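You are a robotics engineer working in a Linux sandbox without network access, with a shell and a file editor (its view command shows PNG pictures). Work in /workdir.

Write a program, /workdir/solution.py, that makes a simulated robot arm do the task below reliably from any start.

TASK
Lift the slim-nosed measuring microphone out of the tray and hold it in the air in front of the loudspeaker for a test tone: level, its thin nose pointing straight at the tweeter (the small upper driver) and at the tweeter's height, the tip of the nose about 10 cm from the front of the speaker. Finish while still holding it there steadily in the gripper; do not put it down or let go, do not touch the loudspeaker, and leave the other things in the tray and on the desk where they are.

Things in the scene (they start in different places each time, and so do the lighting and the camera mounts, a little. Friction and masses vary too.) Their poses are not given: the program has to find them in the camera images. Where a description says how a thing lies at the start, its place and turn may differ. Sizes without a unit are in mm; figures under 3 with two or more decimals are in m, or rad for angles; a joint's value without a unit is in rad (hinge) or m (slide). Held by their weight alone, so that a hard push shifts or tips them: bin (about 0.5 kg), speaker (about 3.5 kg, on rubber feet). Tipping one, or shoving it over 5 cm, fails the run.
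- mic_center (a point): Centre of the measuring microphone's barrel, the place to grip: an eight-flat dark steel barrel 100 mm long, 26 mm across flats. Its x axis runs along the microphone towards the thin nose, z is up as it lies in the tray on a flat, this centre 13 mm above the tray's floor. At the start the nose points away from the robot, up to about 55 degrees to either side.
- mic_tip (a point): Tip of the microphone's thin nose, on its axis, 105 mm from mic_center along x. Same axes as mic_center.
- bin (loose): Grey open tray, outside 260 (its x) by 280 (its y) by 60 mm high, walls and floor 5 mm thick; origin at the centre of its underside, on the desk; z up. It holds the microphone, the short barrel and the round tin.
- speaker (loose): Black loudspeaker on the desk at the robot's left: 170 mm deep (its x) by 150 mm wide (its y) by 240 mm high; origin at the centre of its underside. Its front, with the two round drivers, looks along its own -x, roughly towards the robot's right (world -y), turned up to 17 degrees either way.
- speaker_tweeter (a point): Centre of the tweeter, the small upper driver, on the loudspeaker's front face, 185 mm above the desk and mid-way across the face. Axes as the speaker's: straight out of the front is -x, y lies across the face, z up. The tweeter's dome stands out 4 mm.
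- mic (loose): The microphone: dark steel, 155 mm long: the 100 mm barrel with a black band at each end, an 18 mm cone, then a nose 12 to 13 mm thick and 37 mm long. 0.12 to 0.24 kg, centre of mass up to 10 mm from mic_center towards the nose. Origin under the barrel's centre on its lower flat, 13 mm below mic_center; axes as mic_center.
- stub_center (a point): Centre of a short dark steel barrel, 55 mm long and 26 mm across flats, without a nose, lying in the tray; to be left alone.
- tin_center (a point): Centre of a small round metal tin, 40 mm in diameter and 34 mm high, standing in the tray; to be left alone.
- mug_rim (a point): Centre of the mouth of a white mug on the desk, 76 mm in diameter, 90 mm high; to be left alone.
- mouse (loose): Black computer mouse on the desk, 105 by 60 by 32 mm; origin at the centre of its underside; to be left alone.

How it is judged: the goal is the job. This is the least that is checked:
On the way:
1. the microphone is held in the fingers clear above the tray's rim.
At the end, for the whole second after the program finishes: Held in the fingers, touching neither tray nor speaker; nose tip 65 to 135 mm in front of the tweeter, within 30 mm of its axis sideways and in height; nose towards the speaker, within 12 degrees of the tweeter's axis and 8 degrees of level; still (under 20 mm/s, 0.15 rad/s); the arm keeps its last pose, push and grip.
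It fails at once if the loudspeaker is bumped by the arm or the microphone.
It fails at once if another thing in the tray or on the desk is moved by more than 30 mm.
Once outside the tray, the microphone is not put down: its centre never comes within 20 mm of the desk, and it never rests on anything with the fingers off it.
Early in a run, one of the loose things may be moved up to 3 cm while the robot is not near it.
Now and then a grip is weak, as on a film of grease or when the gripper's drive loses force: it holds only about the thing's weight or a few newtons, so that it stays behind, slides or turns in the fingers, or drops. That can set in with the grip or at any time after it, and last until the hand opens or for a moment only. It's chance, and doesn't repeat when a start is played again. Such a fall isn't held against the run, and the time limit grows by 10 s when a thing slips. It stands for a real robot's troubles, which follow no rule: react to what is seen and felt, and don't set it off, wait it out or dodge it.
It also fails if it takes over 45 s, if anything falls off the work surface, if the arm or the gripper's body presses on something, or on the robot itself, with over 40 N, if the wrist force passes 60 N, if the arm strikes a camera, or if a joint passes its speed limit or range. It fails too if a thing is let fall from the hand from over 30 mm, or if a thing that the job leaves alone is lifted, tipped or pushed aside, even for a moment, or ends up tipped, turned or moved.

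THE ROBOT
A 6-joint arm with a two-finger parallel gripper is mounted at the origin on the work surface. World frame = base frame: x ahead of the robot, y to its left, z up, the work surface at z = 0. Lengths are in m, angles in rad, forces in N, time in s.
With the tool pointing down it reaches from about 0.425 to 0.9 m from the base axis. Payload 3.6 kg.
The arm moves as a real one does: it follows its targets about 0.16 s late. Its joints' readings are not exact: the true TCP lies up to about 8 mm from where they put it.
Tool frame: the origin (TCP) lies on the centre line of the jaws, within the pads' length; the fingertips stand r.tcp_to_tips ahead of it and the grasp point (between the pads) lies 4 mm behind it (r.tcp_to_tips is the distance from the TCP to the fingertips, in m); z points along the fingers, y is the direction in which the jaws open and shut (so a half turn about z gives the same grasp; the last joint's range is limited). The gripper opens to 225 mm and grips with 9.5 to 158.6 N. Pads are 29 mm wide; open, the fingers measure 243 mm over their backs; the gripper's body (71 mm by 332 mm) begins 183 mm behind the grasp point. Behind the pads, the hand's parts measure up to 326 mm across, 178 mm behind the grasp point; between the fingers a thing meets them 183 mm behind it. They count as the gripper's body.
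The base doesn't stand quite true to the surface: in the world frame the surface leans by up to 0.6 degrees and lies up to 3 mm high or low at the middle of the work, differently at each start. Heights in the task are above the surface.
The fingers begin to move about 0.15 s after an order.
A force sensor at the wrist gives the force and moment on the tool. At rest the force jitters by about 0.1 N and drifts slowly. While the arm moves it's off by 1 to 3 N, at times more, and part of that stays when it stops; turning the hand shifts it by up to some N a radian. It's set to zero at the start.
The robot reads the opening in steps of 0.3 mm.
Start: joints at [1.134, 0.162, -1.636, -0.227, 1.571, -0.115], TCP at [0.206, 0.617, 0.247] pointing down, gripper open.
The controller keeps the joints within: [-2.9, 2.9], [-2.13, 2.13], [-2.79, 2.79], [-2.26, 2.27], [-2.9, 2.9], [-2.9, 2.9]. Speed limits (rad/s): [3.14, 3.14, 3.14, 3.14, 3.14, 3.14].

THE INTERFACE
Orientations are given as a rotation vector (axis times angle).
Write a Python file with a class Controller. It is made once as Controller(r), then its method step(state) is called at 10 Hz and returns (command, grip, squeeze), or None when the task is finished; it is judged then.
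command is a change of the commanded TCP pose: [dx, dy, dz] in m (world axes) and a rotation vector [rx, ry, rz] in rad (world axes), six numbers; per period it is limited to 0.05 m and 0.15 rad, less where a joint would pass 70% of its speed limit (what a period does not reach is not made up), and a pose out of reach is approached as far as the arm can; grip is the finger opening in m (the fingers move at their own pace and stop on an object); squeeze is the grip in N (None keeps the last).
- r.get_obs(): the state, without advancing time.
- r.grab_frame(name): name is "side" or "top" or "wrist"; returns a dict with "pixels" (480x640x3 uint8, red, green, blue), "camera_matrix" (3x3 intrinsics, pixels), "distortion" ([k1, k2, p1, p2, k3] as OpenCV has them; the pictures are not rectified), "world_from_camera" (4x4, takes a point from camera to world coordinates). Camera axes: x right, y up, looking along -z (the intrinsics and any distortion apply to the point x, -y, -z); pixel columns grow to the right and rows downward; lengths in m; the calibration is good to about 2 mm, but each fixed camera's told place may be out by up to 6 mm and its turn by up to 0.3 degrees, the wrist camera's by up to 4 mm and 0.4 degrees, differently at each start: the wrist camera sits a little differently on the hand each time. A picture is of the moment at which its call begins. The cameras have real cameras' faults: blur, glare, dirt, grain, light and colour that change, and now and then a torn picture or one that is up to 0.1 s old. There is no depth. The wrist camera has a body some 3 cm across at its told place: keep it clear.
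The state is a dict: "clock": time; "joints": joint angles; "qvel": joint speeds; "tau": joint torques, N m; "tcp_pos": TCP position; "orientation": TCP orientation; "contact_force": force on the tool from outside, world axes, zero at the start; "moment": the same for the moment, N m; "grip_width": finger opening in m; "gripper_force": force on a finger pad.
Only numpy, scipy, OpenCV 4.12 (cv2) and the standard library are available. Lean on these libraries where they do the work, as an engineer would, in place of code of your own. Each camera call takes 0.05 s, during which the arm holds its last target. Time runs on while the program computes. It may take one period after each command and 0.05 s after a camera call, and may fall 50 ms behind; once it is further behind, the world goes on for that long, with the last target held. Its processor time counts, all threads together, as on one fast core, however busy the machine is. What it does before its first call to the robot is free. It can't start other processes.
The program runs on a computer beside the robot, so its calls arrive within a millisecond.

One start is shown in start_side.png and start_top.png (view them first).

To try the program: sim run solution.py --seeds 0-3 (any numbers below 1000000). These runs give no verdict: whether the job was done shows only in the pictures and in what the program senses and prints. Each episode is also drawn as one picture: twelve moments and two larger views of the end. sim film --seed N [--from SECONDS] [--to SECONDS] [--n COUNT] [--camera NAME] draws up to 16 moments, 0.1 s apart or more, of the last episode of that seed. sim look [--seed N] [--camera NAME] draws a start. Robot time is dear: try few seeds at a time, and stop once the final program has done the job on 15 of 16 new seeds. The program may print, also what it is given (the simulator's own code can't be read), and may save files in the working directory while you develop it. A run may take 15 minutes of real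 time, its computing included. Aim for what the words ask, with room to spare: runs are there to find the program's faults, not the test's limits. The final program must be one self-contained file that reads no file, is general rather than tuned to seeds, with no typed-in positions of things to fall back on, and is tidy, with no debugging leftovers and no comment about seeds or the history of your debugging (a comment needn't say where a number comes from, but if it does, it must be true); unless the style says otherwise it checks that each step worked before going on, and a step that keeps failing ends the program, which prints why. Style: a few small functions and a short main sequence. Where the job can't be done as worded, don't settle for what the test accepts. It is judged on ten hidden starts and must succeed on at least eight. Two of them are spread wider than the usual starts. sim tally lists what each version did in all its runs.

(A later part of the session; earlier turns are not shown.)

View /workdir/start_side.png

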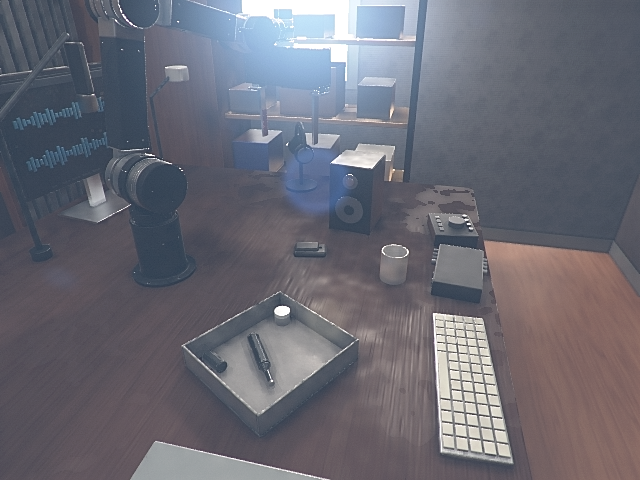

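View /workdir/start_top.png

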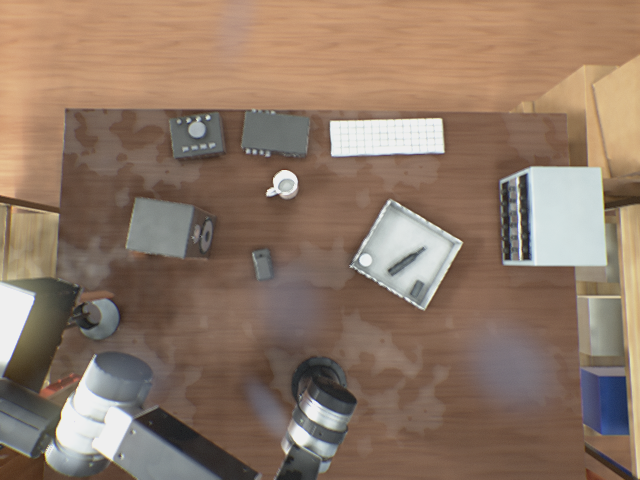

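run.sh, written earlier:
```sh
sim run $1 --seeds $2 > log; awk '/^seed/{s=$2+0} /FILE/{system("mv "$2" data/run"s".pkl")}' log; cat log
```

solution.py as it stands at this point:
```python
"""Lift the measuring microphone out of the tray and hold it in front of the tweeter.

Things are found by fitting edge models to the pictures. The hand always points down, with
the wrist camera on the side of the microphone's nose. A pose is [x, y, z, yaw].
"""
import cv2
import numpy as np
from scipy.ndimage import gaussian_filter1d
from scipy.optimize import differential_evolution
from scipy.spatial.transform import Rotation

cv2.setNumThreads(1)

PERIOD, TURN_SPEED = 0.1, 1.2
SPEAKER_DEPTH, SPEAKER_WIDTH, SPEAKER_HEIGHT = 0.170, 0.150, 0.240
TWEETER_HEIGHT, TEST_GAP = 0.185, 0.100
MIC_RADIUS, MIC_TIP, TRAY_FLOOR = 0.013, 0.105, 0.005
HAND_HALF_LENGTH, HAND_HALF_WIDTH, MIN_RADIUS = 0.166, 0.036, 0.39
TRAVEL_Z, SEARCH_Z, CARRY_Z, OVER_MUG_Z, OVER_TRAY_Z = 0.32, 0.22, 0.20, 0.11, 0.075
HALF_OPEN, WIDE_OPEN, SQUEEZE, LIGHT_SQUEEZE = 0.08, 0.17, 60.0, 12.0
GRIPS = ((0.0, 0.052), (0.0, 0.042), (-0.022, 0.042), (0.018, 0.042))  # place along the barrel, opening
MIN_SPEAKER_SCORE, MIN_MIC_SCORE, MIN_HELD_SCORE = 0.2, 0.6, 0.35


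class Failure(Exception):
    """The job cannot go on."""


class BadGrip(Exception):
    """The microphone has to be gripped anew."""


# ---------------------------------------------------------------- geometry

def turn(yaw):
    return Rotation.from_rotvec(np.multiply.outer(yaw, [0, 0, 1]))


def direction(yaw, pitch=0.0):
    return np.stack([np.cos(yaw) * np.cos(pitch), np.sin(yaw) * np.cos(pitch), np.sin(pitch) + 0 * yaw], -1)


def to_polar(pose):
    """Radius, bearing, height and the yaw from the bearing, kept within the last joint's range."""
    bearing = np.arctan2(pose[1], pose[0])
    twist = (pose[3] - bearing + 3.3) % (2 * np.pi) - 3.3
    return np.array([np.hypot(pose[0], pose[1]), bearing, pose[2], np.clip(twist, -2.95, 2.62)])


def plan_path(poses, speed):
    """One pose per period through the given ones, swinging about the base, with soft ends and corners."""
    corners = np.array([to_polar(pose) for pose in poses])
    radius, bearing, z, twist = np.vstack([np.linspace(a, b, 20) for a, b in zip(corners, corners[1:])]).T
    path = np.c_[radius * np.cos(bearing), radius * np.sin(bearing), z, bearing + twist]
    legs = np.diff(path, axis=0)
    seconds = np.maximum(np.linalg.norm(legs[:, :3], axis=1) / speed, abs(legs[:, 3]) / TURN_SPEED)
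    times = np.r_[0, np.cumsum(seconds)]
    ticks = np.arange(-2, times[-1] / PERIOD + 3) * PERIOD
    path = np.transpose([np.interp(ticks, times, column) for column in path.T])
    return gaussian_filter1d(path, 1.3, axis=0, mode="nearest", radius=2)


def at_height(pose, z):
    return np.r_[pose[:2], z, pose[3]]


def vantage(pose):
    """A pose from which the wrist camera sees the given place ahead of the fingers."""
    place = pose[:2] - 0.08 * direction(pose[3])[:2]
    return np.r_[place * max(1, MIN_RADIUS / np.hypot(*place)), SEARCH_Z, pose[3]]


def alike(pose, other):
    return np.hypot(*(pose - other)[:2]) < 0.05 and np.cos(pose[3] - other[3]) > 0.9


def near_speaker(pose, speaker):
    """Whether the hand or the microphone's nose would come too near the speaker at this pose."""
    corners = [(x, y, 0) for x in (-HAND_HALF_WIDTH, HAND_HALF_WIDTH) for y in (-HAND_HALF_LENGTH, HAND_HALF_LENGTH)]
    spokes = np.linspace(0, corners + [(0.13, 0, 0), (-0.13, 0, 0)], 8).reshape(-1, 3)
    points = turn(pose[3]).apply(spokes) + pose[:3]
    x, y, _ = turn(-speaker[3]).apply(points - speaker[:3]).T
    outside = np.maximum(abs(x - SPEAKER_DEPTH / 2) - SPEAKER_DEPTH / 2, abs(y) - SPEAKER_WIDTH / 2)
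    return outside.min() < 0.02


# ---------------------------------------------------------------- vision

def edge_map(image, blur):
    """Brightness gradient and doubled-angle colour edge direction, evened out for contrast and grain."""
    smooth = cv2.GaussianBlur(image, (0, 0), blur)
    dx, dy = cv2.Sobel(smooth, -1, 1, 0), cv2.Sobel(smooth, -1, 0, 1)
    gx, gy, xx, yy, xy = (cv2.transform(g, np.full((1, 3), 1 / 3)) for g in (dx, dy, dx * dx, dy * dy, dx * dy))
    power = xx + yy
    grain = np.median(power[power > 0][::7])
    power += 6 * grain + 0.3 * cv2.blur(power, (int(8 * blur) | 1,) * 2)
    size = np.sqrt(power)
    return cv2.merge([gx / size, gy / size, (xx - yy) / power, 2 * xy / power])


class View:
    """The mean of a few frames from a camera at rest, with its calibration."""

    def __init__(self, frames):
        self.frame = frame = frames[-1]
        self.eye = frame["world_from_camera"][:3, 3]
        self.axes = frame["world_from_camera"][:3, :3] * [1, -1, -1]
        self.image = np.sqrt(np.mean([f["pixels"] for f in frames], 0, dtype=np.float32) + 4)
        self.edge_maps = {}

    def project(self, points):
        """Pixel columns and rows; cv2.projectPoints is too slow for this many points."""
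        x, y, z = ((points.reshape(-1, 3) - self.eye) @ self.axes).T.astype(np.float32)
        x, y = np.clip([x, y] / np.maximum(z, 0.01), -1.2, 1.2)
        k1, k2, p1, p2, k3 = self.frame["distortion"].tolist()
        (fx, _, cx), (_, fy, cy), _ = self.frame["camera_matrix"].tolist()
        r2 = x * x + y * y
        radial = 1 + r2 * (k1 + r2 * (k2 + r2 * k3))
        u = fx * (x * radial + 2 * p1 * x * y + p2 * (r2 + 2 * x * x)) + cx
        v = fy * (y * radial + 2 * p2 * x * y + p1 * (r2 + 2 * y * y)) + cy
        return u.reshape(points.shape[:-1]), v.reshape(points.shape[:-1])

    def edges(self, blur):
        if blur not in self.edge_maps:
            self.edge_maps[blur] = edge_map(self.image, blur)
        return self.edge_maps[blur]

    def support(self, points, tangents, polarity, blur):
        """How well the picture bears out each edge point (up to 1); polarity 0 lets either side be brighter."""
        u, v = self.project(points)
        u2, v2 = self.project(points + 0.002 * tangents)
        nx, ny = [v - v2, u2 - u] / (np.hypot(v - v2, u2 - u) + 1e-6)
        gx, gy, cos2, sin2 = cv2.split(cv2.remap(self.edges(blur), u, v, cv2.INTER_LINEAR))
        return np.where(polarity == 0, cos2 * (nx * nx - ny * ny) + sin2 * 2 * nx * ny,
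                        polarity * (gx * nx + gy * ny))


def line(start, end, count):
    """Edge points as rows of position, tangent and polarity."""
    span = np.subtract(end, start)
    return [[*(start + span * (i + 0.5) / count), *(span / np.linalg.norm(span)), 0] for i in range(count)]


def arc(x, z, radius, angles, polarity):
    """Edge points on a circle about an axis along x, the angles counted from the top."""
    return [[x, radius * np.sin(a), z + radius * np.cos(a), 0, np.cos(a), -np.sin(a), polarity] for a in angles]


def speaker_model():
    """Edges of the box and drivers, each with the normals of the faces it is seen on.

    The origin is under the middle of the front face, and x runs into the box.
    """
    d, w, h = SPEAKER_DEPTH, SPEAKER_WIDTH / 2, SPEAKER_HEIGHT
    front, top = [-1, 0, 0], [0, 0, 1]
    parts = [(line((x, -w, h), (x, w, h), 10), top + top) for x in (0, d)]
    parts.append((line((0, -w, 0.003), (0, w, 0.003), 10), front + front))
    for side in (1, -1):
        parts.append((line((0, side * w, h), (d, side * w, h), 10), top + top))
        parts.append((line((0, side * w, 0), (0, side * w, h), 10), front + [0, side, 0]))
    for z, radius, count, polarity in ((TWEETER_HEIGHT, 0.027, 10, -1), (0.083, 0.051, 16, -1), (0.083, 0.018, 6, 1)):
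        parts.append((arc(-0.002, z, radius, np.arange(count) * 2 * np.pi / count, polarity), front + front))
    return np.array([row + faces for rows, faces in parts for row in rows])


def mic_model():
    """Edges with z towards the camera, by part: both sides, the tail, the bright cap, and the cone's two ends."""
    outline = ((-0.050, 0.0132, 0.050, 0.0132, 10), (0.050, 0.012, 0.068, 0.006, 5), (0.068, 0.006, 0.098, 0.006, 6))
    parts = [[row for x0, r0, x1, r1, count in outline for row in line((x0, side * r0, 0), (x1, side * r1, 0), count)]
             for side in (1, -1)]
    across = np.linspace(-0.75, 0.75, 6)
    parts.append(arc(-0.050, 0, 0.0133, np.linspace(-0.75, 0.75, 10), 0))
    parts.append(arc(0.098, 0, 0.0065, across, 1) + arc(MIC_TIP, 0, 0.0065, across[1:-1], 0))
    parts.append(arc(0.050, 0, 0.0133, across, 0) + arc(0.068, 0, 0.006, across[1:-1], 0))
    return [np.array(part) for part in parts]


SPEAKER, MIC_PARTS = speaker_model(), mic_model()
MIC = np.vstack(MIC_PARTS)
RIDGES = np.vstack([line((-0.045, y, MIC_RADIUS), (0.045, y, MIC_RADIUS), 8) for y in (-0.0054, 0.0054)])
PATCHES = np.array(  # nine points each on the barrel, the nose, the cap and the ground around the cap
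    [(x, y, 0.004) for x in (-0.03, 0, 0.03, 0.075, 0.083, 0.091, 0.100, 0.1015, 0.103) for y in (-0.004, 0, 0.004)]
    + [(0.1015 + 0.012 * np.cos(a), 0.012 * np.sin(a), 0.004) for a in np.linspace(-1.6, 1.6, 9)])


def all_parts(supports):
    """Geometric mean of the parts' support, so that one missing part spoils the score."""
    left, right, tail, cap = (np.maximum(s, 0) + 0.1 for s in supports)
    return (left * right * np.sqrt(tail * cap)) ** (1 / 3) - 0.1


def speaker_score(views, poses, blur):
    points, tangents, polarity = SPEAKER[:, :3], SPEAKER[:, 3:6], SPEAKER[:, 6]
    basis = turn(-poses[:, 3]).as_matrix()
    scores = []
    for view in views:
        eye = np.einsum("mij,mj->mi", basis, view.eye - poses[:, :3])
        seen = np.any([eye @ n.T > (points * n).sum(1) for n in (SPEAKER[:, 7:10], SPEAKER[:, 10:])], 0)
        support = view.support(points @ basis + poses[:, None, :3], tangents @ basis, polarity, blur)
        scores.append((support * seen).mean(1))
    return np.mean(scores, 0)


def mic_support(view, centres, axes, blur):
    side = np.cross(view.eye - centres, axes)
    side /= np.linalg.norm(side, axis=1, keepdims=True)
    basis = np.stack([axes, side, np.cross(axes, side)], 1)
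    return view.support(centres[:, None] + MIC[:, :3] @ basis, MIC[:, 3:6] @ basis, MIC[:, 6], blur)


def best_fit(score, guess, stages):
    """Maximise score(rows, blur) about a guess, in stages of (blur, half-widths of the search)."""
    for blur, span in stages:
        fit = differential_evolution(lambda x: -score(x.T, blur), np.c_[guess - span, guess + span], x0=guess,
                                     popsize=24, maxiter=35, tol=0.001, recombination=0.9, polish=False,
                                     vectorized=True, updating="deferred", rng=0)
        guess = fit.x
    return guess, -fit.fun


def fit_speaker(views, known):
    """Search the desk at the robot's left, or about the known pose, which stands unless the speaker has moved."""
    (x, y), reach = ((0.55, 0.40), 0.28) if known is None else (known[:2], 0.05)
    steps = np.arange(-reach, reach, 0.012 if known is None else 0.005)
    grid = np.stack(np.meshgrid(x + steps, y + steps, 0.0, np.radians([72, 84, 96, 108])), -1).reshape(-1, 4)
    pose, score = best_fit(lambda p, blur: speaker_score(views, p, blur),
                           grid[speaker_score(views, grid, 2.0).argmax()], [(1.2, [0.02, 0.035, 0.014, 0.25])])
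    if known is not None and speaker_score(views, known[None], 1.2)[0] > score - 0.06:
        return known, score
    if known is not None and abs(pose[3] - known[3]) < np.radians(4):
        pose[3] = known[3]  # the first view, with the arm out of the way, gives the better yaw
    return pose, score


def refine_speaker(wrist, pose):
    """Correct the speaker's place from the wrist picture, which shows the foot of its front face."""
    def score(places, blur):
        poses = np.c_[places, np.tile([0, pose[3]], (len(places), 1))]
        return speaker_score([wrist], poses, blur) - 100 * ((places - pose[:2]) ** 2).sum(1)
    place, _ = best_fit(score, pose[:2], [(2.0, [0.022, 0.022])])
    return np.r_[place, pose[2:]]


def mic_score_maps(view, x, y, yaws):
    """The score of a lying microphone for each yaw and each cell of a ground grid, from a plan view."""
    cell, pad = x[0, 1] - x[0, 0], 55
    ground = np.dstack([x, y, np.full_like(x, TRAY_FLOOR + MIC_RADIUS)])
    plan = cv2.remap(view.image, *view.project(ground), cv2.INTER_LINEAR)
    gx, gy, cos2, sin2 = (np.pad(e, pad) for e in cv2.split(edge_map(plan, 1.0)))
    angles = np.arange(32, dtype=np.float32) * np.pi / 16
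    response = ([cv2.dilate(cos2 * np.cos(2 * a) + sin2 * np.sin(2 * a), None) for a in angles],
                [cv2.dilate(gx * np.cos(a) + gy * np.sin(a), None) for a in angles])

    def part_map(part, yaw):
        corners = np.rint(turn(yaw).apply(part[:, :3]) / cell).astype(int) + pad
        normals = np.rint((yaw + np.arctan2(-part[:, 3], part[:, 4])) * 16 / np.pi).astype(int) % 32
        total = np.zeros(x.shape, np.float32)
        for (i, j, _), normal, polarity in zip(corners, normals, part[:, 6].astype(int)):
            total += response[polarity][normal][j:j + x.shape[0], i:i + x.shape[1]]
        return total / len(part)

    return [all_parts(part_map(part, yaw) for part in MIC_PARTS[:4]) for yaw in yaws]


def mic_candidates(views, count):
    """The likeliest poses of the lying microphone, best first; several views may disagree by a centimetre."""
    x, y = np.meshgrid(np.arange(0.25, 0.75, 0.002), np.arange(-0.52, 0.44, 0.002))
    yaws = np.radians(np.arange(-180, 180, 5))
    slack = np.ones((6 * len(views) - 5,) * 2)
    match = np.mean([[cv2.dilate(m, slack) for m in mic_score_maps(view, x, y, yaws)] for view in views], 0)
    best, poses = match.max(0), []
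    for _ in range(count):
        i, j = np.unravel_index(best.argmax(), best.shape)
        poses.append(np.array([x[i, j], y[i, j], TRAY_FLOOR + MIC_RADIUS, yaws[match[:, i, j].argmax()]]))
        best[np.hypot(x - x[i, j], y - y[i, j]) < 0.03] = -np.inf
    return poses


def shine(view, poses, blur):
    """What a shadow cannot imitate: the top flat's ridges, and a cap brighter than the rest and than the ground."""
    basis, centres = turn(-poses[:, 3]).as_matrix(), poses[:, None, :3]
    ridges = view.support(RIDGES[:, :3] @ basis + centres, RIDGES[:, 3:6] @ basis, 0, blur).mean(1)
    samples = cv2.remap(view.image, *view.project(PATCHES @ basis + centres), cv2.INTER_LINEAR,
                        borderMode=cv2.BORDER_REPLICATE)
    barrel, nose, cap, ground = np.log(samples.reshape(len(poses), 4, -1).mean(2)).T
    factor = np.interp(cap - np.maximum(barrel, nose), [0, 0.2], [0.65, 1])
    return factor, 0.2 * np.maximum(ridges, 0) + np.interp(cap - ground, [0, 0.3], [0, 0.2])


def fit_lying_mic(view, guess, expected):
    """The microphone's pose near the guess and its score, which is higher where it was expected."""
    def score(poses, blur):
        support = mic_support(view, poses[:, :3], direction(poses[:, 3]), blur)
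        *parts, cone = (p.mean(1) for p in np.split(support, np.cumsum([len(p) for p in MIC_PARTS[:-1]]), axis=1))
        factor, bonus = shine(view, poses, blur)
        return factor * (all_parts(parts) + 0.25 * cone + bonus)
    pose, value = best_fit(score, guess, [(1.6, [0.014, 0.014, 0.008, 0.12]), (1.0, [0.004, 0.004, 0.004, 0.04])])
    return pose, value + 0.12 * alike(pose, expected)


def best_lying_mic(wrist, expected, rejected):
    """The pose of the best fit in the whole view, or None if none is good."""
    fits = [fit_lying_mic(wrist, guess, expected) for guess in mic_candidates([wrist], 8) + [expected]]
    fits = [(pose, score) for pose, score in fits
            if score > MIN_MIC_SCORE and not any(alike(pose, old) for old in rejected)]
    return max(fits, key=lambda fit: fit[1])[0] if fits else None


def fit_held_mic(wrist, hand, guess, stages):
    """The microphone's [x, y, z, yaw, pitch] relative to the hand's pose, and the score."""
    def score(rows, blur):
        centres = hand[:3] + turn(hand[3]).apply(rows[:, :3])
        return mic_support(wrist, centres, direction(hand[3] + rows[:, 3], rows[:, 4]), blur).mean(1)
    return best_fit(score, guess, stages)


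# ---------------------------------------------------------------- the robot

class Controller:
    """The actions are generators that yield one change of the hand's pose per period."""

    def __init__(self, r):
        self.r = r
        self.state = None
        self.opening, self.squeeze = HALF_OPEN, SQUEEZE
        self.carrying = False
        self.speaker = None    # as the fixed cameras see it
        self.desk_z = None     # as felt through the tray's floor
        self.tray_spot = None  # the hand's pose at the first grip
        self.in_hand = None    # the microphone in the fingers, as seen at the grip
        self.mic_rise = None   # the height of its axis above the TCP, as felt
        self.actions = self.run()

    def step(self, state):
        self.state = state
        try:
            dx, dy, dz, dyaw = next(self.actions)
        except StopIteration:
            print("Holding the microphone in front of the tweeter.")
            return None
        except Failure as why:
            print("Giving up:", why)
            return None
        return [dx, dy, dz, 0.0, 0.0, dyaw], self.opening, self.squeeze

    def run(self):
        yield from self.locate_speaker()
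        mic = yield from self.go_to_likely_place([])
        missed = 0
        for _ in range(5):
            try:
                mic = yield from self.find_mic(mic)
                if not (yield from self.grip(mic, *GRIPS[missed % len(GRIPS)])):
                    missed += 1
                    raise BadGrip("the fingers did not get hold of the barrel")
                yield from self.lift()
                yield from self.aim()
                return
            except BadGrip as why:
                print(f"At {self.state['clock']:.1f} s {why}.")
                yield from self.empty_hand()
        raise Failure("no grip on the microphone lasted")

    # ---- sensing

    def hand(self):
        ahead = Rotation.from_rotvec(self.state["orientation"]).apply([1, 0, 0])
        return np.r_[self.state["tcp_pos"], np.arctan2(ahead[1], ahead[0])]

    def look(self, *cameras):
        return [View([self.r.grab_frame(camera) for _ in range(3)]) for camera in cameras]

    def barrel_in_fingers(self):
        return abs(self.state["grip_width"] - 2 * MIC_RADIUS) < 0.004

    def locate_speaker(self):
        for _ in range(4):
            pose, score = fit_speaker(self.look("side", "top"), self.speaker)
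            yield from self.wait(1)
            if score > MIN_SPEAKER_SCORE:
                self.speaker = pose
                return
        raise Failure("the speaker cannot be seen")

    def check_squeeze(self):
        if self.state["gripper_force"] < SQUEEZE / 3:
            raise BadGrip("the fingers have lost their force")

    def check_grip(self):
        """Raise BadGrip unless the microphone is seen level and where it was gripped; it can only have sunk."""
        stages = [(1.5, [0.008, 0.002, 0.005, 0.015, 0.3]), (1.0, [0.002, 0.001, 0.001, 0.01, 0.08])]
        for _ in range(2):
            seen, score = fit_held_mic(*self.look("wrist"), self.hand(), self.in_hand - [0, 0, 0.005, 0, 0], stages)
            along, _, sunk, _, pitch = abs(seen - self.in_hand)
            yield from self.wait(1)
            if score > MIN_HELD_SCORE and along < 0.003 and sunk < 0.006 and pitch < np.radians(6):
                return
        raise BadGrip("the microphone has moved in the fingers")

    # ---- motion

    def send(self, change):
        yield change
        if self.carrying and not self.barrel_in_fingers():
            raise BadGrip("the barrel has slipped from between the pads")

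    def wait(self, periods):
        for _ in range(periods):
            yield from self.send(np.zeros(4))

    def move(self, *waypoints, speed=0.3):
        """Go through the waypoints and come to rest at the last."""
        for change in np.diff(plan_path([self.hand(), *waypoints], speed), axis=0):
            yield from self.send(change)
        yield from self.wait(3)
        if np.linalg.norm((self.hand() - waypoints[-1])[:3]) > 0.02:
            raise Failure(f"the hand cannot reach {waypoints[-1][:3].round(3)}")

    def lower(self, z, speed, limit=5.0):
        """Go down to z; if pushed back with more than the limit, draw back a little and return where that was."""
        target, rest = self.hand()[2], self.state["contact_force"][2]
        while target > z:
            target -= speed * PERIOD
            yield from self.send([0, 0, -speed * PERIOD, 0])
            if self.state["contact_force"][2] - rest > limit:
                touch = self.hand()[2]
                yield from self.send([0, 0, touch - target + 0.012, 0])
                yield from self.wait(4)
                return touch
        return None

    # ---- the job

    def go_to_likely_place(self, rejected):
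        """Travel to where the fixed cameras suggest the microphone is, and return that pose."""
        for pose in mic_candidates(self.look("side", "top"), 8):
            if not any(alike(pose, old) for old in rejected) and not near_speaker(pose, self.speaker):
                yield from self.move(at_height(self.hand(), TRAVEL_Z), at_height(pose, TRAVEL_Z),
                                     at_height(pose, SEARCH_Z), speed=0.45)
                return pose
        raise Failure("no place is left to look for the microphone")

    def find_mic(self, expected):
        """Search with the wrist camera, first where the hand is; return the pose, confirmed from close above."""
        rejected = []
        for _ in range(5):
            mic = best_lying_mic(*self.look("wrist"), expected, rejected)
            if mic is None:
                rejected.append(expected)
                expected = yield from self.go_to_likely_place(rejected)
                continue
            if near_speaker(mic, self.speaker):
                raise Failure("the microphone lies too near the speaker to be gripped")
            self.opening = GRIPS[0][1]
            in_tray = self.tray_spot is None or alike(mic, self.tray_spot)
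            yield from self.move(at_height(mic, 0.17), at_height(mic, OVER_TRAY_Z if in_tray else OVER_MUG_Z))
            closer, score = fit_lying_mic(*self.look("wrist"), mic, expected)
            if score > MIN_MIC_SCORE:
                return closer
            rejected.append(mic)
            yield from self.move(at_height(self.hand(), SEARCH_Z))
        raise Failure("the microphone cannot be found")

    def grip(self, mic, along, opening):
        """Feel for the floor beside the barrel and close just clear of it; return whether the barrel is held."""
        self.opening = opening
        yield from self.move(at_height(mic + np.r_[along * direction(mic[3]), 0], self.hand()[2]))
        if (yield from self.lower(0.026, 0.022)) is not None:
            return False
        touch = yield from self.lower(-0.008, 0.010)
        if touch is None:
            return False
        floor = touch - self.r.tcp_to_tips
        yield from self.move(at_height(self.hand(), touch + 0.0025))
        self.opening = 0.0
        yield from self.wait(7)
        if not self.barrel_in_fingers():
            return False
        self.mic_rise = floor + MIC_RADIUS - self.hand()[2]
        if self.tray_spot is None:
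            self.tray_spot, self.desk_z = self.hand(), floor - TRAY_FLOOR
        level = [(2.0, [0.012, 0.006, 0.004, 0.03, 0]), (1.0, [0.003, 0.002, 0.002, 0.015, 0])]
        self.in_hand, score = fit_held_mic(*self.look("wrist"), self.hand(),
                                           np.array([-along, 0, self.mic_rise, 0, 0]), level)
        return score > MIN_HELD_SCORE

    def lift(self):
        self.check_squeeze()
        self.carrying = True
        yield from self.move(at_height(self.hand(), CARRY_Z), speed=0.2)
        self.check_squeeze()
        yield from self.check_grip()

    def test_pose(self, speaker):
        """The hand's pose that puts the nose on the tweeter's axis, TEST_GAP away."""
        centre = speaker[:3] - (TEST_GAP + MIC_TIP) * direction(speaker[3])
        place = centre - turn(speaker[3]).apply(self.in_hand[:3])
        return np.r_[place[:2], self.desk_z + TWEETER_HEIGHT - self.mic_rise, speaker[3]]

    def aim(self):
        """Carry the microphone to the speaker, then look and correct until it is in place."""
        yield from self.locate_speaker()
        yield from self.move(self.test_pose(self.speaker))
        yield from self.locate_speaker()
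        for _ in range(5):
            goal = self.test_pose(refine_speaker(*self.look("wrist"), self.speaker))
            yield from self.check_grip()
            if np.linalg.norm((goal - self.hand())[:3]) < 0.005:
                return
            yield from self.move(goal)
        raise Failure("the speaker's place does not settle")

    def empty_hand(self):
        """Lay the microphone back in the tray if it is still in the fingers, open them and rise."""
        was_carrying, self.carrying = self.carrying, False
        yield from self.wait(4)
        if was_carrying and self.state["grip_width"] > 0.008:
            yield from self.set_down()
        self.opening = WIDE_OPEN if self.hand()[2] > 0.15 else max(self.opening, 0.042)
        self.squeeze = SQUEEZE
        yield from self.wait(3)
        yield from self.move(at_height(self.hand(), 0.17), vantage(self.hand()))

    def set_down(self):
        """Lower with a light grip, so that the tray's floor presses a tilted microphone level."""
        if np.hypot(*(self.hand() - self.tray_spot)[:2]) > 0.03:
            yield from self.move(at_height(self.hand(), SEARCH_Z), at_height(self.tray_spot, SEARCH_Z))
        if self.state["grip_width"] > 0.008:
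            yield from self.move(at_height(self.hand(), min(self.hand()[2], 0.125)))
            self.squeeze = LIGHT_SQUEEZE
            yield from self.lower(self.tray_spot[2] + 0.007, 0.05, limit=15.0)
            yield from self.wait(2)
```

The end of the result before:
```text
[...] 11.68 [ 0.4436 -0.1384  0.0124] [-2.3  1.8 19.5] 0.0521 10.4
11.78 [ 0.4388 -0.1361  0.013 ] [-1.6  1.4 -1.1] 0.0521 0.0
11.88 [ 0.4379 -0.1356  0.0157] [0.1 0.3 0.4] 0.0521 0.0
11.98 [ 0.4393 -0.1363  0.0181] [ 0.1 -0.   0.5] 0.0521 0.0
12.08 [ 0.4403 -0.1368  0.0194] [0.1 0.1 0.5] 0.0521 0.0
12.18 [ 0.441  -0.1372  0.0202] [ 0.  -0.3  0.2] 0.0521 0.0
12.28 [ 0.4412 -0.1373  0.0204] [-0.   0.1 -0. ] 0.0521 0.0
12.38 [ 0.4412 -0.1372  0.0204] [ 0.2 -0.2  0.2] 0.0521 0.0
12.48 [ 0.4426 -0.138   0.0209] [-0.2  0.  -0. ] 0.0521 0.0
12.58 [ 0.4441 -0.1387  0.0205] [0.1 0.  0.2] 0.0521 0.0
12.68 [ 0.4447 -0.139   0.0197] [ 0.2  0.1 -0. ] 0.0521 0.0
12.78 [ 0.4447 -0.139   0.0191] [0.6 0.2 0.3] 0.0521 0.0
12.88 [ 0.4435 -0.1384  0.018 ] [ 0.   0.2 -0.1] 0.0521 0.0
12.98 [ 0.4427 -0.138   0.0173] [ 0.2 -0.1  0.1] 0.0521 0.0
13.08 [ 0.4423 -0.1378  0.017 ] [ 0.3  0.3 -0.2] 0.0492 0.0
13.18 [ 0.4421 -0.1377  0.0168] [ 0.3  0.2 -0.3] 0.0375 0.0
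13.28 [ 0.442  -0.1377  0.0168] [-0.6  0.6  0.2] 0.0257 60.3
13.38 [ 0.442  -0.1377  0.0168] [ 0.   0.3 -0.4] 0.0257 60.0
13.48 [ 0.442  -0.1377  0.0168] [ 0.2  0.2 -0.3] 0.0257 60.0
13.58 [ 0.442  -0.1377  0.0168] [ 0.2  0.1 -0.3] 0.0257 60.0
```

```bash
cd /workdir; cat > ed.py <<'E'
s=open('solution.py').read()
def rep(a,b):
    global s
    assert a in s,a
    s=s.replace(a,b)
rep('''        if (yield from self.lower(0.026, 0.022)) is not None:
            return False
        touch = yield from self.lower(-0.008, 0.010)
''','''        # A later grip may be on the bare desk, which is stiffer than the tray, but its height is known by then.
        near_floor, creep = (0.026, 0.010) if self.desk_z is None else (self.desk_z + 0.019, 0.005)
        if (yield from self.lower(near_floor, 0.022)) is not None:
            return False
        touch = yield from self.lower(-0.008, creep)
''')
rep("touch + 0.0025","touch + 0.0005")
rep("value + 0.12 * alike","value + 0.2 * alike")
open('solution.py','w').write(s)
E
python3 ed.py; cat solution.py; awk 'length>120' solution.py
```

```bash
cd /workdir; for p in "20 1.0" "27 1.7"; do set -- $p; (cat solution.py harness.txt inj_drop.txt; echo "DELAY=$2;STOP=0") > dev_drop.py; sh run.sh dev_drop.py $1 | grep -vE "fit_speaker|refine|FILE|printed|^1 run"; done
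```

```text
"""Lift the measuring microphone out of the tray and hold it in front of the tweeter.

Things are found by fitting edge models to the pictures. The hand always points down, with
the wrist camera on the side of the microphone's nose. A pose is [x, y, z, yaw].
"""
import cv2
import numpy as np
from scipy.ndimage import gaussian_filter1d
from scipy.optimize import differential_evolution
from scipy.spatial.transform import Rotation

cv2.setNumThreads(1)

PERIOD, TURN_SPEED = 0.1, 1.2
SPEAKER_DEPTH, SPEAKER_WIDTH, SPEAKER_HEIGHT = 0.170, 0.150, 0.240
TWEETER_HEIGHT, TEST_GAP = 0.185, 0.100
MIC_RADIUS, MIC_TIP, TRAY_FLOOR = 0.013, 0.105, 0.005
HAND_HALF_LENGTH, HAND_HALF_WIDTH, MIN_RADIUS = 0.166, 0.036, 0.39
TRAVEL_Z, SEARCH_Z, CARRY_Z, OVER_MUG_Z, OVER_TRAY_Z = 0.32, 0.22, 0.20, 0.11, 0.075
HALF_OPEN, WIDE_OPEN, SQUEEZE, LIGHT_SQUEEZE = 0.08, 0.17, 60.0, 12.0
GRIPS = ((0.0, 0.052), (0.0, 0.042), (-0.022, 0.042), (0.018, 0.042))  # place along the barrel, opening
MIN_SPEAKER_SCORE, MIN_MIC_SCORE, MIN_HELD_SCORE = 0.2, 0.6, 0.35


class Failure(Exception):
    """The job cannot go on."""


class BadGrip(Exception):
    """The microphone has to be gripped anew."""


# ---------------------------------------------------------------- geometry

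def turn(yaw):
    return Rotation.from_rotvec(np.multiply.outer(yaw, [0, 0, 1]))


def direction(yaw, pitch=0.0):
    return np.stack([np.cos(yaw) * np.cos(pitch), np.sin(yaw) * np.cos(pitch), np.sin(pitch) + 0 * yaw], -1)


def to_polar(pose):
    """Radius, bearing, height and the yaw from the bearing, kept within the last joint's range."""
    bearing = np.arctan2(pose[1], pose[0])
    twist = (pose[3] - bearing + 3.3) % (2 * np.pi) - 3.3
    return np.array([np.hypot(pose[0], pose[1]), bearing, pose[2], np.clip(twist, -2.95, 2.62)])


def plan_path(poses, speed):
    """One pose per period through the given ones, swinging about the base, with soft ends and corners."""
    corners = np.array([to_polar(pose) for pose in poses])
    radius, bearing, z, twist = np.vstack([np.linspace(a, b, 20) for a, b in zip(corners, corners[1:])]).T
    path = np.c_[radius * np.cos(bearing), radius * np.sin(bearing), z, bearing + twist]
    legs = np.diff(path, axis=0)
    seconds = np.maximum(np.linalg.norm(legs[:, :3], axis=1) / speed, abs(legs[:, 3]) / TURN_SPEED)
    times = np.r_[0, np.cumsum(seconds)]
    ticks = np.arange(-2, times[-1] / PERIOD + 3) * PERIOD
    path = np.transpose([np.interp(ticks, times, column) for column in path.T])
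    return gaussian_filter1d(path, 1.3, axis=0, mode="nearest", radius=2)


def at_height(pose, z):
    return np.r_[pose[:2], z, pose[3]]


def vantage(pose):
    """A pose from which the wrist camera sees the given place ahead of the fingers."""
    place = pose[:2] - 0.08 * direction(pose[3])[:2]
    return np.r_[place * max(1, MIN_RADIUS / np.hypot(*place)), SEARCH_Z, pose[3]]


def alike(pose, other):
    return np.hypot(*(pose - other)[:2]) < 0.05 and np.cos(pose[3] - other[3]) > 0.9


def near_speaker(pose, speaker):
    """Whether the hand or the microphone's nose would come too near the speaker at this pose."""
    corners = [(x, y, 0) for x in (-HAND_HALF_WIDTH, HAND_HALF_WIDTH) for y in (-HAND_HALF_LENGTH, HAND_HALF_LENGTH)]
    spokes = np.linspace(0, corners + [(0.13, 0, 0), (-0.13, 0, 0)], 8).reshape(-1, 3)
    points = turn(pose[3]).apply(spokes) + pose[:3]
    x, y, _ = turn(-speaker[3]).apply(points - speaker[:3]).T
    outside = np.maximum(abs(x - SPEAKER_DEPTH / 2) - SPEAKER_DEPTH / 2, abs(y) - SPEAKER_WIDTH / 2)
    return outside.min() < 0.02


# ---------------------------------------------------------------- vision

def edge_map(image, blur):
    """Brightness gradient and doubled-angle colour edge direction, evened out for contrast and grain."""
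    smooth = cv2.GaussianBlur(image, (0, 0), blur)
    dx, dy = cv2.Sobel(smooth, -1, 1, 0), cv2.Sobel(smooth, -1, 0, 1)
    gx, gy, xx, yy, xy = (cv2.transform(g, np.full((1, 3), 1 / 3)) for g in (dx, dy, dx * dx, dy * dy, dx * dy))
    power = xx + yy
    grain = np.median(power[power > 0][::7])
    power += 6 * grain + 0.3 * cv2.blur(power, (int(8 * blur) | 1,) * 2)
    size = np.sqrt(power)
    return cv2.merge([gx / size, gy / size, (xx - yy) / power, 2 * xy / power])


class View:
    """The mean of a few frames from a camera at rest, with its calibration."""

    def __init__(self, frames):
        self.frame = frame = frames[-1]
        self.eye = frame["world_from_camera"][:3, 3]
        self.axes = frame["world_from_camera"][:3, :3] * [1, -1, -1]
        self.image = np.sqrt(np.mean([f["pixels"] for f in frames], 0, dtype=np.float32) + 4)
        self.edge_maps = {}

    def project(self, points):
        """Pixel columns and rows; cv2.projectPoints is too slow for this many points."""
        x, y, z = ((points.reshape(-1, 3) - self.eye) @ self.axes).T.astype(np.float32)
        x, y = np.clip([x, y] / np.maximum(z, 0.01), -1.2, 1.2)
        k1, k2, p1, p2, k3 = self.frame["distortion"].tolist()
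        (fx, _, cx), (_, fy, cy), _ = self.frame["camera_matrix"].tolist()
        r2 = x * x + y * y
        radial = 1 + r2 * (k1 + r2 * (k2 + r2 * k3))
        u = fx * (x * radial + 2 * p1 * x * y + p2 * (r2 + 2 * x * x)) + cx
        v = fy * (y * radial + 2 * p2 * x * y + p1 * (r2 + 2 * y * y)) + cy
        return u.reshape(points.shape[:-1]), v.reshape(points.shape[:-1])

    def edges(self, blur):
        if blur not in self.edge_maps:
            self.edge_maps[blur] = edge_map(self.image, blur)
        return self.edge_maps[blur]

    def support(self, points, tangents, polarity, blur):
        """How well the picture bears out each edge point (up to 1); polarity 0 lets either side be brighter."""
        u, v = self.project(points)
        u2, v2 = self.project(points + 0.002 * tangents)
        nx, ny = [v - v2, u2 - u] / (np.hypot(v - v2, u2 - u) + 1e-6)
        gx, gy, cos2, sin2 = cv2.split(cv2.remap(self.edges(blur), u, v, cv2.INTER_LINEAR))
        return np.where(polarity == 0, cos2 * (nx * nx - ny * ny) + sin2 * 2 * nx * ny,
                        polarity * (gx * nx + gy * ny))


def line(start, end, count):
    """Edge points as rows of position, tangent and polarity."""
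    span = np.subtract(end, start)
    return [[*(start + span * (i + 0.5) / count), *(span / np.linalg.norm(span)), 0] for i in range(count)]


def arc(x, z, radius, angles, polarity):
    """Edge points on a circle about an axis along x, the angles counted from the top."""
    return [[x, radius * np.sin(a), z + radius * np.cos(a), 0, np.cos(a), -np.sin(a), polarity] for a in angles]


def speaker_model():
    """Edges of the box and drivers, each with the normals of the faces it is seen on.

    The origin is under the middle of the front face, and x runs into the box.
    """
    d, w, h = SPEAKER_DEPTH, SPEAKER_WIDTH / 2, SPEAKER_HEIGHT
    front, top = [-1, 0, 0], [0, 0, 1]
    parts = [(line((x, -w, h), (x, w, h), 10), top + top) for x in (0, d)]
    parts.append((line((0, -w, 0.003), (0, w, 0.003), 10), front + front))
    for side in (1, -1):
        parts.append((line((0, side * w, h), (d, side * w, h), 10), top + top))
        parts.append((line((0, side * w, 0), (0, side * w, h), 10), front + [0, side, 0]))
    for z, radius, count, polarity in ((TWEETER_HEIGHT, 0.027, 10, -1), (0.083, 0.051, 16, -1), (0.083, 0.018, 6, 1)):
        parts.append((arc(-0.002, z, radius, np.arange(count) * 2 * np.pi / count, polarity), front + front))
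    return np.array([row + faces for rows, faces in parts for row in rows])


def mic_model():
    """Edges with z towards the camera, by part: both sides, the tail, the bright cap, and the cone's two ends."""
    outline = ((-0.050, 0.0132, 0.050, 0.0132, 10), (0.050, 0.012, 0.068, 0.006, 5), (0.068, 0.006, 0.098, 0.006, 6))
    parts = [[row for x0, r0, x1, r1, count in outline for row in line((x0, side * r0, 0), (x1, side * r1, 0), count)]
             for side in (1, -1)]
    across = np.linspace(-0.75, 0.75, 6)
    parts.append(arc(-0.050, 0, 0.0133, np.linspace(-0.75, 0.75, 10), 0))
    parts.append(arc(0.098, 0, 0.0065, across, 1) + arc(MIC_TIP, 0, 0.0065, across[1:-1], 0))
    parts.append(arc(0.050, 0, 0.0133, across, 0) + arc(0.068, 0, 0.006, across[1:-1], 0))
    return [np.array(part) for part in parts]


SPEAKER, MIC_PARTS = speaker_model(), mic_model()
MIC = np.vstack(MIC_PARTS)
RIDGES = np.vstack([line((-0.045, y, MIC_RADIUS), (0.045, y, MIC_RADIUS), 8) for y in (-0.0054, 0.0054)])
PATCHES = np.array(  # nine points each on the barrel, the nose, the cap and the ground around the cap
    [(x, y, 0.004) for x in (-0.03, 0, 0.03, 0.075, 0.083, 0.091, 0.100, 0.1015, 0.103) for y in (-0.004, 0, 0.004)]
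    + [(0.1015 + 0.012 * np.cos(a), 0.012 * np.sin(a), 0.004) for a in np.linspace(-1.6, 1.6, 9)])


def all_parts(supports):
    """Geometric mean of the parts' support, so that one missing part spoils the score."""
    left, right, tail, cap = (np.maximum(s, 0) + 0.1 for s in supports)
    return (left * right * np.sqrt(tail * cap)) ** (1 / 3) - 0.1


def speaker_score(views, poses, blur):
    points, tangents, polarity = SPEAKER[:, :3], SPEAKER[:, 3:6], SPEAKER[:, 6]
    basis = turn(-poses[:, 3]).as_matrix()
    scores = []
    for view in views:
        eye = np.einsum("mij,mj->mi", basis, view.eye - poses[:, :3])
        seen = np.any([eye @ n.T > (points * n).sum(1) for n in (SPEAKER[:, 7:10], SPEAKER[:, 10:])], 0)
        support = view.support(points @ basis + poses[:, None, :3], tangents @ basis, polarity, blur)
        scores.append((support * seen).mean(1))
    return np.mean(scores, 0)


def mic_support(view, centres, axes, blur):
    side = np.cross(view.eye - centres, axes)
    side /= np.linalg.norm(side, axis=1, keepdims=True)
    basis = np.stack([axes, side, np.cross(axes, side)], 1)
    return view.support(centres[:, None] + MIC[:, :3] @ basis, MIC[:, 3:6] @ basis, MIC[:, 6], blur)


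def best_fit(score, guess, stages):
    """Maximise score(rows, blur) about a guess, in stages of (blur, half-widths of the search)."""
    for blur, span in stages:
        fit = differential_evolution(lambda x: -score(x.T, blur), np.c_[guess - span, guess + span], x0=guess,
                                     popsize=24, maxiter=35, tol=0.001, recombination=0.9, polish=False,
                                     vectorized=True, updating="deferred", rng=0)
        guess = fit.x
    return guess, -fit.fun


def fit_speaker(views, known):
    """Search the desk at the robot's left, or about the known pose, which stands unless the speaker has moved."""
    (x, y), reach = ((0.55, 0.40), 0.28) if known is None else (known[:2], 0.05)
    steps = np.arange(-reach, reach, 0.012 if known is None else 0.005)
    grid = np.stack(np.meshgrid(x + steps, y + steps, 0.0, np.radians([72, 84, 96, 108])), -1).reshape(-1, 4)
    pose, score = best_fit(lambda p, blur: speaker_score(views, p, blur),
                           grid[speaker_score(views, grid, 2.0).argmax()], [(1.2, [0.02, 0.035, 0.014, 0.25])])
    if known is not None and speaker_score(views, known[None], 1.2)[0] > score - 0.06:
        return known, score
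    if known is not None and abs(pose[3] - known[3]) < np.radians(4):
        pose[3] = known[3]  # the first view, with the arm out of the way, gives the better yaw
    return pose, score


def refine_speaker(wrist, pose):
    """Correct the speaker's place from the wrist picture, which shows the foot of its front face."""
    def score(places, blur):
        poses = np.c_[places, np.tile([0, pose[3]], (len(places), 1))]
        return speaker_score([wrist], poses, blur) - 100 * ((places - pose[:2]) ** 2).sum(1)
    place, _ = best_fit(score, pose[:2], [(2.0, [0.022, 0.022])])
    return np.r_[place, pose[2:]]


def mic_score_maps(view, x, y, yaws):
    """The score of a lying microphone for each yaw and each cell of a ground grid, from a plan view."""
    cell, pad = x[0, 1] - x[0, 0], 55
    ground = np.dstack([x, y, np.full_like(x, TRAY_FLOOR + MIC_RADIUS)])
    plan = cv2.remap(view.image, *view.project(ground), cv2.INTER_LINEAR)
    gx, gy, cos2, sin2 = (np.pad(e, pad) for e in cv2.split(edge_map(plan, 1.0)))
    angles = np.arange(32, dtype=np.float32) * np.pi / 16
    response = ([cv2.dilate(cos2 * np.cos(2 * a) + sin2 * np.sin(2 * a), None) for a in angles],
                [cv2.dilate(gx * np.cos(a) + gy * np.sin(a), None) for a in angles])

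    def part_map(part, yaw):
        corners = np.rint(turn(yaw).apply(part[:, :3]) / cell).astype(int) + pad
        normals = np.rint((yaw + np.arctan2(-part[:, 3], part[:, 4])) * 16 / np.pi).astype(int) % 32
        total = np.zeros(x.shape, np.float32)
        for (i, j, _), normal, polarity in zip(corners, normals, part[:, 6].astype(int)):
            total += response[polarity][normal][j:j + x.shape[0], i:i + x.shape[1]]
        return total / len(part)

    return [all_parts(part_map(part, yaw) for part in MIC_PARTS[:4]) for yaw in yaws]


def mic_candidates(views, count):
    """The likeliest poses of the lying microphone, best first; several views may disagree by a centimetre."""
    x, y = np.meshgrid(np.arange(0.25, 0.75, 0.002), np.arange(-0.52, 0.44, 0.002))
    yaws = np.radians(np.arange(-180, 180, 5))
    slack = np.ones((6 * len(views) - 5,) * 2)
    match = np.mean([[cv2.dilate(m, slack) for m in mic_score_maps(view, x, y, yaws)] for view in views], 0)
    best, poses = match.max(0), []
    for _ in range(count):
        i, j = np.unravel_index(best.argmax(), best.shape)
        poses.append(np.array([x[i, j], y[i, j], TRAY_FLOOR + MIC_RADIUS, yaws[match[:, i, j].argmax()]]))
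        best[np.hypot(x - x[i, j], y - y[i, j]) < 0.03] = -np.inf
    return poses


def shine(view, poses, blur):
    """What a shadow cannot imitate: the top flat's ridges, and a cap brighter than the rest and than the ground."""
    basis, centres = turn(-poses[:, 3]).as_matrix(), poses[:, None, :3]
    ridges = view.support(RIDGES[:, :3] @ basis + centres, RIDGES[:, 3:6] @ basis, 0, blur).mean(1)
    samples = cv2.remap(view.image, *view.project(PATCHES @ basis + centres), cv2.INTER_LINEAR,
                        borderMode=cv2.BORDER_REPLICATE)
    barrel, nose, cap, ground = np.log(samples.reshape(len(poses), 4, -1).mean(2)).T
    factor = np.interp(cap - np.maximum(barrel, nose), [0, 0.2], [0.65, 1])
    return factor, 0.2 * np.maximum(ridges, 0) + np.interp(cap - ground, [0, 0.3], [0, 0.2])


def fit_lying_mic(view, guess, expected):
    """The microphone's pose near the guess and its score, which is higher where it was expected."""
    def score(poses, blur):
        support = mic_support(view, poses[:, :3], direction(poses[:, 3]), blur)
        *parts, cone = (p.mean(1) for p in np.split(support, np.cumsum([len(p) for p in MIC_PARTS[:-1]]), axis=1))
        factor, bonus = shine(view, poses, blur)
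        return factor * (all_parts(parts) + 0.25 * cone + bonus)
    pose, value = best_fit(score, guess, [(1.6, [0.014, 0.014, 0.008, 0.12]), (1.0, [0.004, 0.004, 0.004, 0.04])])
    return pose, value + 0.2 * alike(pose, expected)


def best_lying_mic(wrist, expected, rejected):
    """The pose of the best fit in the whole view, or None if none is good."""
    fits = [fit_lying_mic(wrist, guess, expected) for guess in mic_candidates([wrist], 8) + [expected]]
    fits = [(pose, score) for pose, score in fits
            if score > MIN_MIC_SCORE and not any(alike(pose, old) for old in rejected)]
    return max(fits, key=lambda fit: fit[1])[0] if fits else None


def fit_held_mic(wrist, hand, guess, stages):
    """The microphone's [x, y, z, yaw, pitch] relative to the hand's pose, and the score."""
    def score(rows, blur):
        centres = hand[:3] + turn(hand[3]).apply(rows[:, :3])
        return mic_support(wrist, centres, direction(hand[3] + rows[:, 3], rows[:, 4]), blur).mean(1)
    return best_fit(score, guess, stages)


# ---------------------------------------------------------------- the robot

class Controller:
    """The actions are generators that yield one change of the hand's pose per period."""

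    def __init__(self, r):
        self.r = r
        self.state = None
        self.opening, self.squeeze = HALF_OPEN, SQUEEZE
        self.carrying = False
        self.speaker = None    # as the fixed cameras see it
        self.desk_z = None     # as felt through the tray's floor
        self.tray_spot = None  # the hand's pose at the first grip
        self.in_hand = None    # the microphone in the fingers, as seen at the grip
        self.mic_rise = None   # the height of its axis above the TCP, as felt
        self.actions = self.run()

    def step(self, state):
        self.state = state
        try:
            dx, dy, dz, dyaw = next(self.actions)
        except StopIteration:
            print("Holding the microphone in front of the tweeter.")
            return None
        except Failure as why:
            print("Giving up:", why)
            return None
        return [dx, dy, dz, 0.0, 0.0, dyaw], self.opening, self.squeeze

    def run(self):
        yield from self.locate_speaker()
        mic = yield from self.go_to_likely_place([])
        missed = 0
        for _ in range(5):
            try:
                mic = yield from self.find_mic(mic)
                if not (yield from self.grip(mic, *GRIPS[missed % len(GRIPS)])):
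                    missed += 1
                    raise BadGrip("the fingers did not get hold of the barrel")
                yield from self.lift()
                yield from self.aim()
                return
            except BadGrip as why:
                print(f"At {self.state['clock']:.1f} s {why}.")
                yield from self.empty_hand()
        raise Failure("no grip on the microphone lasted")

    # ---- sensing

    def hand(self):
        ahead = Rotation.from_rotvec(self.state["orientation"]).apply([1, 0, 0])
        return np.r_[self.state["tcp_pos"], np.arctan2(ahead[1], ahead[0])]

    def look(self, *cameras):
        return [View([self.r.grab_frame(camera) for _ in range(3)]) for camera in cameras]

    def barrel_in_fingers(self):
        return abs(self.state["grip_width"] - 2 * MIC_RADIUS) < 0.004

    def locate_speaker(self):
        for _ in range(4):
            pose, score = fit_speaker(self.look("side", "top"), self.speaker)
            yield from self.wait(1)
            if score > MIN_SPEAKER_SCORE:
                self.speaker = pose
                return
        raise Failure("the speaker cannot be seen")

    def check_squeeze(self):
        if self.state["gripper_force"] < SQUEEZE / 3:
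            raise BadGrip("the fingers have lost their force")

    def check_grip(self):
        """Raise BadGrip unless the microphone is seen level and where it was gripped; it can only have sunk."""
        stages = [(1.5, [0.008, 0.002, 0.005, 0.015, 0.3]), (1.0, [0.002, 0.001, 0.001, 0.01, 0.08])]
        for _ in range(2):
            seen, score = fit_held_mic(*self.look("wrist"), self.hand(), self.in_hand - [0, 0, 0.005, 0, 0], stages)
            along, _, sunk, _, pitch = abs(seen - self.in_hand)
            yield from self.wait(1)
            if score > MIN_HELD_SCORE and along < 0.003 and sunk < 0.006 and pitch < np.radians(6):
                return
        raise BadGrip("the microphone has moved in the fingers")

    # ---- motion

    def send(self, change):
        yield change
        if self.carrying and not self.barrel_in_fingers():
            raise BadGrip("the barrel has slipped from between the pads")

    def wait(self, periods):
        for _ in range(periods):
            yield from self.send(np.zeros(4))

    def move(self, *waypoints, speed=0.3):
        """Go through the waypoints and come to rest at the last."""
        for change in np.diff(plan_path([self.hand(), *waypoints], speed), axis=0):
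            yield from self.send(change)
        yield from self.wait(3)
        if np.linalg.norm((self.hand() - waypoints[-1])[:3]) > 0.02:
            raise Failure(f"the hand cannot reach {waypoints[-1][:3].round(3)}")

    def lower(self, z, speed, limit=5.0):
        """Go down to z; if pushed back with more than the limit, draw back a little and return where that was."""
        target, rest = self.hand()[2], self.state["contact_force"][2]
        while target > z:
            target -= speed * PERIOD
            yield from self.send([0, 0, -speed * PERIOD, 0])
            if self.state["contact_force"][2] - rest > limit:
                touch = self.hand()[2]
                yield from self.send([0, 0, touch - target + 0.012, 0])
                yield from self.wait(4)
                return touch
        return None

    # ---- the job

    def go_to_likely_place(self, rejected):
        """Travel to where the fixed cameras suggest the microphone is, and return that pose."""
        for pose in mic_candidates(self.look("side", "top"), 8):
            if not any(alike(pose, old) for old in rejected) and not near_speaker(pose, self.speaker):
                yield from self.move(at_height(self.hand(), TRAVEL_Z), at_height(pose, TRAVEL_Z),
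                                     at_height(pose, SEARCH_Z), speed=0.45)
                return pose
        raise Failure("no place is left to look for the microphone")

    def find_mic(self, expected):
        """Search with the wrist camera, first where the hand is; return the pose, confirmed from close above."""
        rejected = []
        for _ in range(5):
            mic = best_lying_mic(*self.look("wrist"), expected, rejected)
            if mic is None:
                rejected.append(expected)
                expected = yield from self.go_to_likely_place(rejected)
                continue
            if near_speaker(mic, self.speaker):
                raise Failure("the microphone lies too near the speaker to be gripped")
            self.opening = GRIPS[0][1]
            in_tray = self.tray_spot is None or alike(mic, self.tray_spot)
            yield from self.move(at_height(mic, 0.17), at_height(mic, OVER_TRAY_Z if in_tray else OVER_MUG_Z))
            closer, score = fit_lying_mic(*self.look("wrist"), mic, expected)
            if score > MIN_MIC_SCORE:
                return closer
            rejected.append(mic)
            yield from self.move(at_height(self.hand(), SEARCH_Z))
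        raise Failure("the microphone cannot be found")

    def grip(self, mic, along, opening):
        """Feel for the floor beside the barrel and close just clear of it; return whether the barrel is held."""
        self.opening = opening
        yield from self.move(at_height(mic + np.r_[along * direction(mic[3]), 0], self.hand()[2]))
        # A later grip may be on the bare desk, which is stiffer than the tray, but its height is known by then.
        near_floor, creep = (0.026, 0.010) if self.desk_z is None else (self.desk_z + 0.019, 0.005)
        if (yield from self.lower(near_floor, 0.022)) is not None:
            return False
        touch = yield from self.lower(-0.008, creep)
        if touch is None:
            return False
        floor = touch - self.r.tcp_to_tips
        yield from self.move(at_height(self.hand(), touch + 0.0005))
        self.opening = 0.0
        yield from self.wait(7)
        if not self.barrel_in_fingers():
            return False
        self.mic_rise = floor + MIC_RADIUS - self.hand()[2]
        if self.tray_spot is None:
            self.tray_spot, self.desk_z = self.hand(), floor - TRAY_FLOOR
        level = [(2.0, [0.012, 0.006, 0.004, 0.03, 0]), (1.0, [0.003, 0.002, 0.002, 0.015, 0])]
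        self.in_hand, score = fit_held_mic(*self.look("wrist"), self.hand(),
                                           np.array([-along, 0, self.mic_rise, 0, 0]), level)
        return score > MIN_HELD_SCORE

    def lift(self):
        self.check_squeeze()
        self.carrying = True
        yield from self.move(at_height(self.hand(), CARRY_Z), speed=0.2)
        self.check_squeeze()
        yield from self.check_grip()

    def test_pose(self, speaker):
        """The hand's pose that puts the nose on the tweeter's axis, TEST_GAP away."""
        centre = speaker[:3] - (TEST_GAP + MIC_TIP) * direction(speaker[3])
        place = centre - turn(speaker[3]).apply(self.in_hand[:3])
        return np.r_[place[:2], self.desk_z + TWEETER_HEIGHT - self.mic_rise, speaker[3]]

    def aim(self):
        """Carry the microphone to the speaker, then look and correct until it is in place."""
        yield from self.locate_speaker()
        yield from self.move(self.test_pose(self.speaker))
        yield from self.locate_speaker()
        for _ in range(5):
            goal = self.test_pose(refine_speaker(*self.look("wrist"), self.speaker))
            yield from self.check_grip()
            if np.linalg.norm((goal - self.hand())[:3]) < 0.005:
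                return
            yield from self.move(goal)
        raise Failure("the speaker's place does not settle")

    def empty_hand(self):
        """Lay the microphone back in the tray if it is still in the fingers, open them and rise."""
        was_carrying, self.carrying = self.carrying, False
        yield from self.wait(4)
        if was_carrying and self.state["grip_width"] > 0.008:
            yield from self.set_down()
        self.opening = WIDE_OPEN if self.hand()[2] > 0.15 else max(self.opening, 0.042)
        self.squeeze = SQUEEZE
        yield from self.wait(3)
        yield from self.move(at_height(self.hand(), 0.17), vantage(self.hand()))

    def set_down(self):
        """Lower with a light grip, so that the tray's floor presses a tilted microphone level."""
        if np.hypot(*(self.hand() - self.tray_spot)[:2]) > 0.03:
            yield from self.move(at_height(self.hand(), SEARCH_Z), at_height(self.tray_spot, SEARCH_Z))
        if self.state["grip_width"] > 0.008:
            yield from self.move(at_height(self.hand(), min(self.hand()[2], 0.125)))
            self.squeeze = LIGHT_SQUEEZE
            yield from self.lower(self.tray_spot[2] + 0.007, 0.05, limit=15.0)
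            yield from self.wait(2)
```

```text
seed 20: stopped at 45.00 s: out of time (45.0 s, 3.91 s of it while the program computed)
  peaks (forces smoothed over 0.04 s; joint_speed as a share of its limit): {'wrist_N': 38.63, 'joint_speed': 0.39}
    4.5 fit_lying_mic [ 0.4412 -0.1369  0.0225  1.0431] 1.20057669283469
    4.5 fit_lying_mic [ 0.4661 -0.0969  0.025  -2.1312] 0.6061176536509182
    4.5 fit_lying_mic [ 0.4483 -0.142   0.0147  1.0968] 0.7948969275418167
    4.5 best_lying_mic [ 0.4412 -0.1369  0.0225  1.0431]
    6.8 fit_lying_mic [ 0.4419 -0.138   0.0204  1.0373] 1.2368085795582424
    13.5 fit_held_mic [-0.0004 -0.0009  0.0053 -0.0384  0.    ] 0.5887605788237933
    15.4 fit_held_mic [-0.0003 -0.0002  0.0062 -0.0135 -0.0051] 0.6915830290591758
    At 17.4 s the barrel has slipped from between the pads.
    19.2 fit_lying_mic [0.4597 0.062  0.0152 1.034 ] 0.8964715105418297
    19.2 best_lying_mic [0.4597 0.062  0.0152 1.034 ]
    21.6 fit_lying_mic [0.4662 0.0577 0.0146 1.0538] 0.9406731055526378
    31.4 fit_held_mic [ 0.0003 -0.0008  0.0058 -0.0416  0.    ] 0.5082609318196774
    At 31.4 s the fingers have lost their force.
    34.0 fit_lying_mic [0.4587 0.0632 0.0155 1.0391] 1.0472106897685325
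    34.0 fit_lying_mic [0.4431 0.0179 0.0225 1.1112] 0.6292907307342551
    34.0 fit_lying_mic [0.4586 0.0632 0.0152 1.0375] 1.0478017116814902
    34.0 best_lying_mic [0.4586 0.0632 0.0152 1.0375]
    36.4 fit_lying_mic [0.4649 0.0583 0.015  1.0437] 1.1356492191577239
    END 42.0583 [0.4639 0.0583 0.0161 1.0433] -0.0006482309599401452 0.002624340961892603 0.052052 0.0
    END 44.0583 [0.4641 0.0583 0.0063 1.0433] -0.0006482309599401452 0.002624340961892603 0.052052 12.63371346206359
seed 20 drawn, picture: /workdir/pics/film_57_20.png
seed 27: ran (39.58 s, 3.12 s of it while the program computed)
  peaks (forces smoothed over 0.04 s; joint_speed as a share of its limit): {'wrist_N': 27.0, 'joint_speed': 0.29}
    5.1 fit_lying_mic [ 0.4904 -0.2722  0.0159 -0.6833] 1.2753410219601362
    5.1 fit_lying_mic [ 0.5271 -0.3028  0.021   2.4523] 0.6912286056732801
    5.1 fit_lying_mic [ 0.5748 -0.1773  0.0077 -0.2802] 0.601026921279487
    5.1 fit_lying_mic [ 0.4903 -0.2722  0.0153 -0.682 ] 1.2749701810492549
    5.1 best_lying_mic [ 0.4904 -0.2722  0.0159 -0.6833]
    7.7 fit_lying_mic [ 0.4912 -0.2727  0.0149 -0.682 ] 1.2088683043428445
    14.3 fit_held_mic [ 0.0022 -0.0037  0.0013  0.007   0.    ] 0.6510169189423323
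    16.1 fit_held_mic [ 0.0023 -0.0037  0.0017  0.0098 -0.0122] 0.7103946019584934
    At 18.7 s the barrel has slipped from between the pads.
    20.5 fit_lying_mic [0.5483 0.0453 0.018  1.0158] 0.9610839057666062
    20.5 best_lying_mic [0.5483 0.0453 0.018  1.0158]
    22.8 fit_lying_mic [0.5477 0.0428 0.0158 1.0412] 0.94617689144471
    32.1 fit_held_mic [ 0.0009  0.003   0.0033 -0.0344  0.    ] 0.4681172031681247
    33.9 fit_held_mic [ 0.0008  0.0026  0.0033 -0.0342 -0.0329] 0.390589058606161
    36.2 fit_held_mic [ 0.0009  0.0017  0.0023 -0.0584 -0.0046] 0.5092343353769846
    37.4 fit_held_mic [ 0.0009  0.0016  0.0026 -0.058   0.0036] 0.500789272146196
    Holding the microphone in front of the tweeter.
    END 37.825 [0.505  0.194  0.1807 1.5413] -0.0013575020632932153 0.0020885599048164408 0.025740000000000002 60.00073909526691
seed 27 drawn, picture: /workdir/pics/film_58_27.png
```

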